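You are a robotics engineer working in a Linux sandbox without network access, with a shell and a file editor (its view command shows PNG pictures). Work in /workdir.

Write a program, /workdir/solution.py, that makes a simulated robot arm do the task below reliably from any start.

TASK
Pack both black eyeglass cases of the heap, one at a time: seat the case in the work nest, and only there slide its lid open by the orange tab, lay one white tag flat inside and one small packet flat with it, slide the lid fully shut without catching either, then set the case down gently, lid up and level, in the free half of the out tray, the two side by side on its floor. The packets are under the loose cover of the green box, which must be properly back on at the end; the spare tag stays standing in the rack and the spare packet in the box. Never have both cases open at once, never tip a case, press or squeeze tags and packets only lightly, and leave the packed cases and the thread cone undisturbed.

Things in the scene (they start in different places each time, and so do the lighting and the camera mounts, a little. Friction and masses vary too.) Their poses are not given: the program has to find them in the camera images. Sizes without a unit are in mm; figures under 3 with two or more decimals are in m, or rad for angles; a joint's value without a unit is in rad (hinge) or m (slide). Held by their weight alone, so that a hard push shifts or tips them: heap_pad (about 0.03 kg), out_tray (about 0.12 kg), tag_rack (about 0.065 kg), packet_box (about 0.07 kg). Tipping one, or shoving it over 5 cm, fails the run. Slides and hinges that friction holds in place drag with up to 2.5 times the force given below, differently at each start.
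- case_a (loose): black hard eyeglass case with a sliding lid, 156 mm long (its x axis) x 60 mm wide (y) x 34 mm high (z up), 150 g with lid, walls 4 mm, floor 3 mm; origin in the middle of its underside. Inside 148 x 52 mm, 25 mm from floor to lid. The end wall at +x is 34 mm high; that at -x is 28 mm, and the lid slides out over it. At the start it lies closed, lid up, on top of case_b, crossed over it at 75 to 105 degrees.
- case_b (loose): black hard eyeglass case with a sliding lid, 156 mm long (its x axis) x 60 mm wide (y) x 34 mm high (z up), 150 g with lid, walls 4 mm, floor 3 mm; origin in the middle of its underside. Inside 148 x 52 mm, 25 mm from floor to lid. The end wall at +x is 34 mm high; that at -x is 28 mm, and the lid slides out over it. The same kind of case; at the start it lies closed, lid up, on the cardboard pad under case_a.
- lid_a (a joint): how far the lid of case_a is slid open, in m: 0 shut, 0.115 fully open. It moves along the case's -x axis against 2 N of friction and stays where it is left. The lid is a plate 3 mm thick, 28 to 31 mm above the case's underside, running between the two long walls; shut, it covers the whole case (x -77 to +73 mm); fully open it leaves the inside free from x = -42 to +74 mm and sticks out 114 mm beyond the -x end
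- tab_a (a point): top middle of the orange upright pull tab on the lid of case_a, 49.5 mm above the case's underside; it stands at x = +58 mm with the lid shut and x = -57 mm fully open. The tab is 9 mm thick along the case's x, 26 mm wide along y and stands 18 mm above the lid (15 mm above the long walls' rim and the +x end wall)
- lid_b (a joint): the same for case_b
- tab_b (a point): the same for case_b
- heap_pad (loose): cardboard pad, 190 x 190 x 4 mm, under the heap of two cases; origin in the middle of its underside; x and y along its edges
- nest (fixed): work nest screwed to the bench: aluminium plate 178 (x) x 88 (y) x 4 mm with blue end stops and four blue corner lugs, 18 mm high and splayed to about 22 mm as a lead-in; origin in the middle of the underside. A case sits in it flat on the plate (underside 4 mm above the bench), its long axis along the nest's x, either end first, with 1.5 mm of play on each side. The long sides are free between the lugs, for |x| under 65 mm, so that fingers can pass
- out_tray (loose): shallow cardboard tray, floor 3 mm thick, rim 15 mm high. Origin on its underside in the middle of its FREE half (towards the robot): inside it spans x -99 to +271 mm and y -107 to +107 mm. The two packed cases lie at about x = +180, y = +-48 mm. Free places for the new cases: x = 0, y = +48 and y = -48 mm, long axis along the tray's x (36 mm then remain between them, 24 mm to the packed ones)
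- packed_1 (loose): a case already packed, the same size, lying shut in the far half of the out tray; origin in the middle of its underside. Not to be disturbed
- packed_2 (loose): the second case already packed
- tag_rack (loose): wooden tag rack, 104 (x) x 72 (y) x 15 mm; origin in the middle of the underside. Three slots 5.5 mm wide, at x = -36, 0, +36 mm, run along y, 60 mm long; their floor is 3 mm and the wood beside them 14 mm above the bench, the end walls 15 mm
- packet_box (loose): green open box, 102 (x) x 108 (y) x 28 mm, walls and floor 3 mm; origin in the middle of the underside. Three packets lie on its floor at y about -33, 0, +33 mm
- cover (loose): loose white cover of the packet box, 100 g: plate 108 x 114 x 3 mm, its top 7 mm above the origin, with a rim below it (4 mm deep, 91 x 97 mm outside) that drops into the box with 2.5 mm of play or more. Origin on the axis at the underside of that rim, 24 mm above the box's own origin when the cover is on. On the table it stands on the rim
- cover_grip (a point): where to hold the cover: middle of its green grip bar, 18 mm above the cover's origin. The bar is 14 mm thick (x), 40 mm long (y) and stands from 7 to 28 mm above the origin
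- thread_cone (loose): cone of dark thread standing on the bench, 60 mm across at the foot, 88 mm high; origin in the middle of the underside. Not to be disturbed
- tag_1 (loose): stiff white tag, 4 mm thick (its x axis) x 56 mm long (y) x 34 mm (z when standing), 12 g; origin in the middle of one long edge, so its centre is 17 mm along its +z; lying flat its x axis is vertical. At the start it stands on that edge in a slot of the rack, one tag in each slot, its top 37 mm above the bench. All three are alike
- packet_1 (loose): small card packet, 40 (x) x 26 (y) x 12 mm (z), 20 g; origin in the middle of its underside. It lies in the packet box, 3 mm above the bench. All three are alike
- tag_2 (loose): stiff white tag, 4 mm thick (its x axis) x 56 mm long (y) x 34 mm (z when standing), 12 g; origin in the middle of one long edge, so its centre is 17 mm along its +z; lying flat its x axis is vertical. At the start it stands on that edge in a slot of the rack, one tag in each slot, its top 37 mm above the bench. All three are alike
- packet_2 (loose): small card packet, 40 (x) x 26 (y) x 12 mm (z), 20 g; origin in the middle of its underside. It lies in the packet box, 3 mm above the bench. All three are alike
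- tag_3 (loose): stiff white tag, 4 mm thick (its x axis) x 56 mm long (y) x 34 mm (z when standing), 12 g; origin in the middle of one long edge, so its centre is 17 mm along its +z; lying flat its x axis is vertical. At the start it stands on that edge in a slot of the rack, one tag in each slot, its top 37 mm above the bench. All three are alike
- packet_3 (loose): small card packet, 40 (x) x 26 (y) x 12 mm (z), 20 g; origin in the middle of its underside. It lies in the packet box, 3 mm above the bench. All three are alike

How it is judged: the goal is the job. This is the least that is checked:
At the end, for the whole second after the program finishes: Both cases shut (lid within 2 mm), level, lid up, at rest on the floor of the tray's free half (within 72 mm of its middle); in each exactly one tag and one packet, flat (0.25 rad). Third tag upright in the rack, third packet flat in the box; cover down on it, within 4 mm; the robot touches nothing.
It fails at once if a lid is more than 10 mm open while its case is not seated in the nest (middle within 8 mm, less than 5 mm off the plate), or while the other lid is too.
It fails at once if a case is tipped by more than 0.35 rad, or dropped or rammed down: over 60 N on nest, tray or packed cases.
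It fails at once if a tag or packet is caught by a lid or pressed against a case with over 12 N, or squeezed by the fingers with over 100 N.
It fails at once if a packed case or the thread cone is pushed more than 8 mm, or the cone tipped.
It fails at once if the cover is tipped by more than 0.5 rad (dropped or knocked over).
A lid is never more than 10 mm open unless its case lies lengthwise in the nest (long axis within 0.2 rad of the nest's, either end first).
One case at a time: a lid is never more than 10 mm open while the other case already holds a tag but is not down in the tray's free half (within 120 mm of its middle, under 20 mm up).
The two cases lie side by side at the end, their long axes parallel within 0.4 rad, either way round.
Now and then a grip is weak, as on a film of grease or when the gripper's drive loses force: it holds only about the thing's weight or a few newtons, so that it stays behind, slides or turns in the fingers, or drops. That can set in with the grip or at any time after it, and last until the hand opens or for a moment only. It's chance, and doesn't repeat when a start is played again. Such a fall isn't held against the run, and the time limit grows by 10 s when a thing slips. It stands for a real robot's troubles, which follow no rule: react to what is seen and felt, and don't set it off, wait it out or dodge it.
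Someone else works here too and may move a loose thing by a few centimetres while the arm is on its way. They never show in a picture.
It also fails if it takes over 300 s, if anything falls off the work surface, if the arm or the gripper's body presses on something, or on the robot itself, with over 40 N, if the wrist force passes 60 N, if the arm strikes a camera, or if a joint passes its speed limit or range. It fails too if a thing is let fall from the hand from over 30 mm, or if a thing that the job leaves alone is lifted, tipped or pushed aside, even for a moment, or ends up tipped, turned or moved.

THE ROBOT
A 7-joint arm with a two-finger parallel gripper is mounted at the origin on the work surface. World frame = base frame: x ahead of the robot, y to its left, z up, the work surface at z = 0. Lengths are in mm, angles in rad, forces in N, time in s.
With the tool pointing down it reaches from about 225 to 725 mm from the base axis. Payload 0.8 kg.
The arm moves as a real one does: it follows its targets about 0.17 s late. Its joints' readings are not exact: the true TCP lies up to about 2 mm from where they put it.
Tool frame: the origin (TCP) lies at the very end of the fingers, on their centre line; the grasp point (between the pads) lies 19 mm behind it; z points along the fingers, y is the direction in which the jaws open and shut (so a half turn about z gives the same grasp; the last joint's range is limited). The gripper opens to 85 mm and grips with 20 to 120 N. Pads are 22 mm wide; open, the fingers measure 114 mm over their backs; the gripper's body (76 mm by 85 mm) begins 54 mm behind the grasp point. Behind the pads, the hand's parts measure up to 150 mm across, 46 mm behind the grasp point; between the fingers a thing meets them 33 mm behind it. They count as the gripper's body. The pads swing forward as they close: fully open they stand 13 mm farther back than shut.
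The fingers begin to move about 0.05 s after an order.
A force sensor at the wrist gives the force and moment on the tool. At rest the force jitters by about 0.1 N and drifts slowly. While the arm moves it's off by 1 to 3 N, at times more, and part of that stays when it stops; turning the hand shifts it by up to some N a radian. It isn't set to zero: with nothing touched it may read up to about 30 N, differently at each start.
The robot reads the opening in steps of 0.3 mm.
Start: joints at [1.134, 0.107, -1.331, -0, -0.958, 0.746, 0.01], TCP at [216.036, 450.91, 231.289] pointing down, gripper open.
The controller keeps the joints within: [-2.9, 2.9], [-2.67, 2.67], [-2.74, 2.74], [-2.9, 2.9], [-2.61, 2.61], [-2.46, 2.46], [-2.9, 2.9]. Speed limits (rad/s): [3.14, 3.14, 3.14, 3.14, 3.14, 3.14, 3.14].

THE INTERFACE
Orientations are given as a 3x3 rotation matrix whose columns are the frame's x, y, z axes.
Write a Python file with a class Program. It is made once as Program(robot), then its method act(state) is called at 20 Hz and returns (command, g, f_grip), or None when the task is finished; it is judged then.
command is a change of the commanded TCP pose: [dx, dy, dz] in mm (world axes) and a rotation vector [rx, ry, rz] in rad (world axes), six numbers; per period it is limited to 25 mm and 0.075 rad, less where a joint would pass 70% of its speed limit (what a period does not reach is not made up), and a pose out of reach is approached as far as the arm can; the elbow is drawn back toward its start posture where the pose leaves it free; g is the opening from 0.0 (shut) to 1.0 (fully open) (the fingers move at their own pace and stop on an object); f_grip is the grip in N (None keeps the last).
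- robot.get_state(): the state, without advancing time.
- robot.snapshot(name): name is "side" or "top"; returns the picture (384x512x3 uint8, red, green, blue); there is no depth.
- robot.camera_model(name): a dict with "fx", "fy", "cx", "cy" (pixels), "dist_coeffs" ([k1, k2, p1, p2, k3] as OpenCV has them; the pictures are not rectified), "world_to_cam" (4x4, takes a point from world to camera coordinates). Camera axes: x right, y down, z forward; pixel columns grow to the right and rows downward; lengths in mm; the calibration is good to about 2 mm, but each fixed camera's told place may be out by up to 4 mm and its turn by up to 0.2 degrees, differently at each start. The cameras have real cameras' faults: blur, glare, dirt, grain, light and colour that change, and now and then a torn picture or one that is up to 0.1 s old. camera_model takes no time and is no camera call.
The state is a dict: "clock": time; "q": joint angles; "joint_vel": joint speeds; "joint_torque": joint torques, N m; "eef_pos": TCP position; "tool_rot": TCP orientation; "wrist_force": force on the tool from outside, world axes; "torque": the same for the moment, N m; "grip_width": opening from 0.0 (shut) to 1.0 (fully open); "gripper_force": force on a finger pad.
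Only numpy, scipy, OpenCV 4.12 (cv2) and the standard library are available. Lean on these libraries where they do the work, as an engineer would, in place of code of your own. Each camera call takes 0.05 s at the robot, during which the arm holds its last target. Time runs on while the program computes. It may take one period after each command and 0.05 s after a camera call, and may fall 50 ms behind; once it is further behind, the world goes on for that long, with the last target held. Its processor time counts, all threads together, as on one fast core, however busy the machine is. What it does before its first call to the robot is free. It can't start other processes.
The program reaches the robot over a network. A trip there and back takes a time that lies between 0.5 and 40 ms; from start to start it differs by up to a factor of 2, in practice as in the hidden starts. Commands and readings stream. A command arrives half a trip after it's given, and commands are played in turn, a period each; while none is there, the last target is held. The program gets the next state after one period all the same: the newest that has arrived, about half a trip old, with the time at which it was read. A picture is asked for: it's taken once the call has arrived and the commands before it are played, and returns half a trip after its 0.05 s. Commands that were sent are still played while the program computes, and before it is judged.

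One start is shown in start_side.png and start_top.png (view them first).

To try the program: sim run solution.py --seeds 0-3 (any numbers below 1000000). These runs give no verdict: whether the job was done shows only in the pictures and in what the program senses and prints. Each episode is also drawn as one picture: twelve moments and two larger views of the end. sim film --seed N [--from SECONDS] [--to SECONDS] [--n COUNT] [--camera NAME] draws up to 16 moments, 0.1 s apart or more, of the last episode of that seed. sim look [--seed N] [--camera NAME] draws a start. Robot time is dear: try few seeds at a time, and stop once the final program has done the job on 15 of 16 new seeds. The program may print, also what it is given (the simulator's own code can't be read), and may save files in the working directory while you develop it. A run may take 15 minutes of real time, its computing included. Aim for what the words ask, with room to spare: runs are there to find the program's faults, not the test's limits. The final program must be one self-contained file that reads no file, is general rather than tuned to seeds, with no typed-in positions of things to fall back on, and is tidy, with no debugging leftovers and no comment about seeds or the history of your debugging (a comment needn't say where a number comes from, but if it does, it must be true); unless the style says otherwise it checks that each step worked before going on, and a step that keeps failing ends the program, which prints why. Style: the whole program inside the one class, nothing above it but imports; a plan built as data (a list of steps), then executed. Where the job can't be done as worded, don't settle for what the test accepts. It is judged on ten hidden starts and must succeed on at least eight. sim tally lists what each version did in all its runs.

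View /workdir/start_side.png

View /workdir/start_top.png

```bash
cd /workdir; ls -la; sim --help; sim run --help; sim look --help; sim film --help; nproc; python3 -c "import scipy,cv2,numpy;print(scipy.__version__,cv2.__version__,numpy.__version__)"
```

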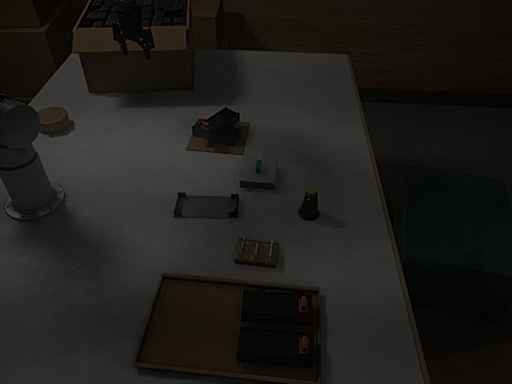

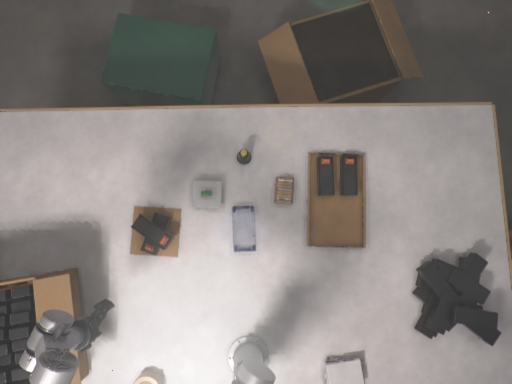

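```text
total 400
drwxr-xr-x  3 agent agent   4096 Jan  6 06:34 .
drwxr-xr-x 23 root  root    4096 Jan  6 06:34 ..
drwxr-xr-x  2 agent agent   4096 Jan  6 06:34 pics
-rw-r--r--  1 agent agent 228273 Jan  1  1970 start_side.png
-rw-r--r--  1 agent agent 166994 Jan  1  1970 start_top.png
usage: sim [-h] {run,look,film,tally} ...

positional arguments:
  {run,look,film,tally}

options:
  -h, --help            show this help message and exit
usage: sim run [-h] [--seeds SEEDS] [--film] program

positional arguments:
  program

options:
  -h, --help     show this help message and exit
  --seeds SEEDS
  --film
usage: sim look [-h] [--seed SEED] [--camera CAMERA]

options:
  -h, --help       show this help message and exit
  --seed SEED
  --camera CAMERA
usage: sim film [-h] [--seed SEED] [--from START] [--to STOP] [--n N]
                [--camera CAMERA]

options:
  -h, --help       show this help message and exit
  --seed SEED
  --from START
  --to STOP
  --n N
  --camera CAMERA
4
1.16.1 4.12.0 2.3.5
```

```bash
cd /workdir; mkdir -p data; cat > probe.py <<'E'
import numpy as np, pickle, os, time
class Program:
    def __init__(s, robot):
        s.r=robot
    def act(s, st):
        r=s.r
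        d={'st':st,'cam':{n:r.camera_model(n) for n in('top','side')}}
        d['img']={n:[r.snapshot(n) for _ in range(6)] for n in('top','side')}
        k=len(os.listdir('/workdir/data'))
        pickle.dump(d,open(f'/workdir/data/p{k}_{os.getpid()}.pkl','wb'))
        print(os.getpid(),st,d['cam'], r.get_state()['clock'])
        return None
E
sim run probe.py --seeds 0-1; ls data pics; sim tally
```

```bash
cd /workdir; sim look --seed 2; sim look --seed 3 --camera side; ls pics
```

```text
seed 0: ran (1.94 s)
  peaks (forces smoothed over 0.04 s; joint_speed as a share of its limit): {'wrist_N': 0.62, 'joint_speed': 0.01}
  printed:
    876 {'clock': 0.0, 'q': array([ 1.13403670e+00,  1.15826655e-01, -1.34224459e+00,  1.24375543e-03,
           -9.60910581e-01,  7.46080902e-01,  1.01038429e-02]), 'joint_vel': array([ 5.20568492e-04, -2.12205321e-02,  1.75384585e-02, -9.81096633e-04,
            1.06955414e-02,  1.07255997e-03,  2.61436071e-05]), 'joint_torque': array([ -0.05862961, -25.39956403,  21.39513404,  -0.77861569,
             1.74882844,   0.10626812,   0.057032  ]), 'eef_pos': array([213.19934467, 445.95395004, 221.1131229 ]), 'tool_rot': array([[ 4.31870201e-01,  9.01868154e-01, -1.10436612e-02],
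           [ 9.01630113e-01, -4.32010226e-01, -2.07437568e-02],
           [-2.34791082e-02, -9.98687102e-04, -9.99723829e-01]]), 'wrist_force': array([  4.87179603,   9.31095233, -15.59248671]), 'torque': array([ 0.22507115, -0.28681592, -0.10443342]), 'gripper_force': 0.0, 'grip_width': 1.001463700234192} {'top': {'fx': 310.856, 'fy': 310.81600000000003, 'cx': 251.748, 'cy': 195.22, 'dist_coeffs': array([-0.04981,  0.05189, -0.00034,  0.00079, -0.01515]), 'world_to_cam': array([[-5.91811436e-03, -9.99980203e-01,  2.13757059e-03,
            -1.30207182e+01],
           [-9.93887085e-01,  5.64636733e-03, -1.10256886e-01,
             6.24727928e+02],
           [ 1.10242634e-01, -2.77701666e-03, -9.93900825e-01,
             1.15106278e+03],
           [ 0.00000000e+00,  0.00000000e+00,  0.00000000e+00,
             1.00000000e+00]])}, 'side': {'fx': 430.07200000000006, 'fy': 430.07200000000006, 'cx': 255.5, 'cy': 191.5, 'dist_coeffs': array([0., 0., 0., 0., 0.]), 'world_to_cam': array([[ 9.98656615e-01,  5.11872766e-02,  8.05156362e-03,
            -6.21497469e+02],
           [ 3.99945775e-02, -6.62653489e-01, -7.47857465e-01,
             2.49031494e+01],
           [-3.29453902e-02,  7.47174823e-01, -6.63810504e-01,
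             1.22137104e+03],
           [ 0.00000000e+00,  0.00000000e+00,  0.00000000e+00,
             1.00000000e+00]])}} 0.6417
seed 1: ran (1.93 s)
  peaks (forces smoothed over 0.04 s; joint_speed as a share of its limit): {'wrist_N': 0.62, 'joint_speed': 0.01}
  printed:
    877 {'clock': 0.0, 'q': array([ 1.13403855e+00,  1.15828346e-01, -1.34224717e+00,  1.24191906e-03,
           -9.60910060e-01,  7.46085781e-01,  1.01001964e-02]), 'joint_vel': array([ 0.00088358, -0.02029862,  0.02227461,  0.00116644,  0.01100715,
           -0.00081174,  0.00073734]), 'joint_torque': array([ -0.05031383, -25.33768675,  21.42488071,  -0.7049577 ,
             1.80394795,   0.13003334,   0.05606317]), 'eef_pos': array([213.1982079 , 445.95190638, 221.11119524]), 'tool_rot': array([[ 4.31865383e-01,  9.01870437e-01, -1.10456198e-02],
           [ 9.01632197e-01, -4.32005464e-01, -2.07523575e-02],
           [-2.34877059e-02, -9.96861629e-04, -9.99723629e-01]]), 'wrist_force': array([ 1.37201196, -8.91393391, -4.0217462 ]), 'torque': array([-0.09166272,  0.02247875, -0.11150931]), 'gripper_force': 0.0, 'grip_width': 1.001463700234192} {'top': {'fx': 310.856, 'fy': 310.81600000000003, 'cx': 251.748, 'cy': 195.22, 'dist_coeffs': array([-0.04981,  0.05189, -0.00034,  0.00079, -0.01515]), 'world_to_cam': array([[-2.01287477e-02, -9.99795711e-01, -1.83565753e-03,
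             8.37477674e+00],
           [-9.92645661e-01,  2.02039423e-02, -1.19358250e-01,
             6.22931496e+02],
           [ 1.19370954e-01, -5.80374614e-04, -9.92849555e-01,
             1.16959375e+03],
           [ 0.00000000e+00,  0.00000000e+00,  0.00000000e+00,
             1.00000000e+00]])}, 'side': {'fx': 430.07200000000006, 'fy': 430.07200000000006, 'cx': 255.5, 'cy': 191.5, 'dist_coeffs': array([0., 0., 0., 0., 0.]), 'world_to_cam': array([[ 9.99391375e-01,  2.82700249e-02, -2.04373687e-02,
            -6.17650467e+02],
           [ 3.88736881e-03, -6.72475241e-01, -7.40109410e-01,
             5.40478439e+01],
           [-3.46665359e-02,  7.39579513e-01, -6.72175851e-01,
             1.22168445e+03],
           [ 0.00000000e+00,  0.00000000e+00,  0.00000000e+00,
             1.00000000e+00]])}} 0.6333
2 run
data:
p0_876.pkl
p1_877.pkl

pics:
version 1, probe.py: 2 runs, on seeds 0-1; peak wrist force 1 N, highest fall 0 mm, largest shift of a thing to be left alone 0 mm
The program as it stands hasn't run.
```

```text
picture: /workdir/pics/look_1.png
picture: /workdir/pics/look_2.png
look_1.png
look_2.png
```

View /workdir/pics/look_1.png

View /workdir/pics/look_2.png

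```bash
cd /workdir; cat > v.py <<'E'
import pickle,glob,numpy as np,cv2
rows=[]
for f in sorted(glob.glob('data/p*.pkl'))[:2]:
    d=pickle.load(open(f,'rb'))
    t=np.mean(d['img']['top'],0)[130:280,110:400]; s=np.mean(d['img']['side'],0)[90:384,110:400]
    t=cv2.resize(t,None,fx=3,fy=3,interpolation=cv2.INTER_CUBIC)
    s=cv2.resize(s*200/np.percentile(s,98),None,fx=3,fy=3,interpolation=cv2.INTER_CUBIC)
    rows.append(np.vstack([t,s]))
    for n in ('top','side'):
        T=d['cam'][n]['world_to_cam'];print(n,-T[:3,:3].T@T[:3,3], [im.mean().round(1) for im in d['img'][n]], np.std(np.array(d['img'][n],float),0).mean())
cv2.imwrite('o.png',np.clip(np.hstack(rows),0,255).astype(np.uint8)[...,::-1])
E
python3 v.py
```

View /workdir/o.png

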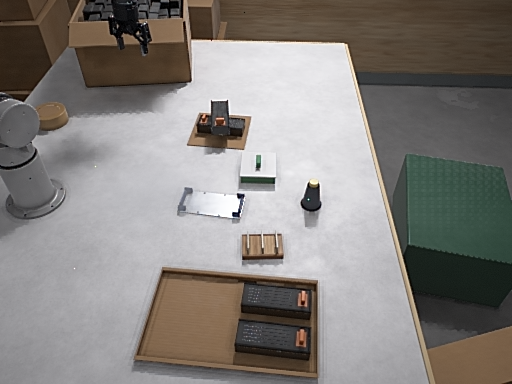

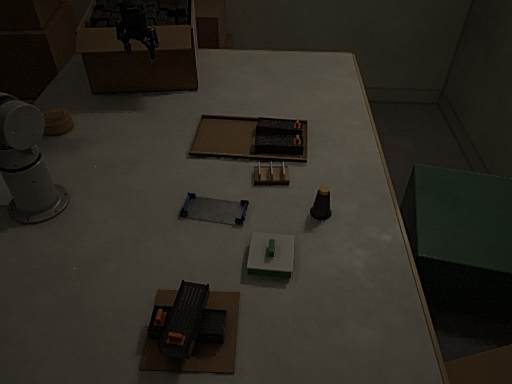

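```text
top [ 493.935768    -13.35138326 1212.95063667] [np.float64(133.6), np.float64(133.6), np.float64(133.6), np.float64(133.6), np.float64(133.6), np.float64(133.6)] 0.2844651473277293
side [ 659.90511293 -864.26276579  834.38695452] [np.float64(132.6), np.float64(132.6), np.float64(132.6), np.float64(132.6), np.float64(132.6), np.float64(132.6)] 0.6727069422349496
top [ 478.90329846   -3.53380364 1235.59802433] [np.float64(154.8), np.float64(154.8), np.float64(154.8), np.float64(154.8), np.float64(154.8), np.float64(154.8)] 0.34387550644810094
side [ 659.41601317 -849.72595812  848.56495076] [np.float64(62.9), np.float64(62.9), np.float64(62.7), np.float64(63.0), np.float64(62.8), np.float64(63.1)] 1.7008719479038295
```

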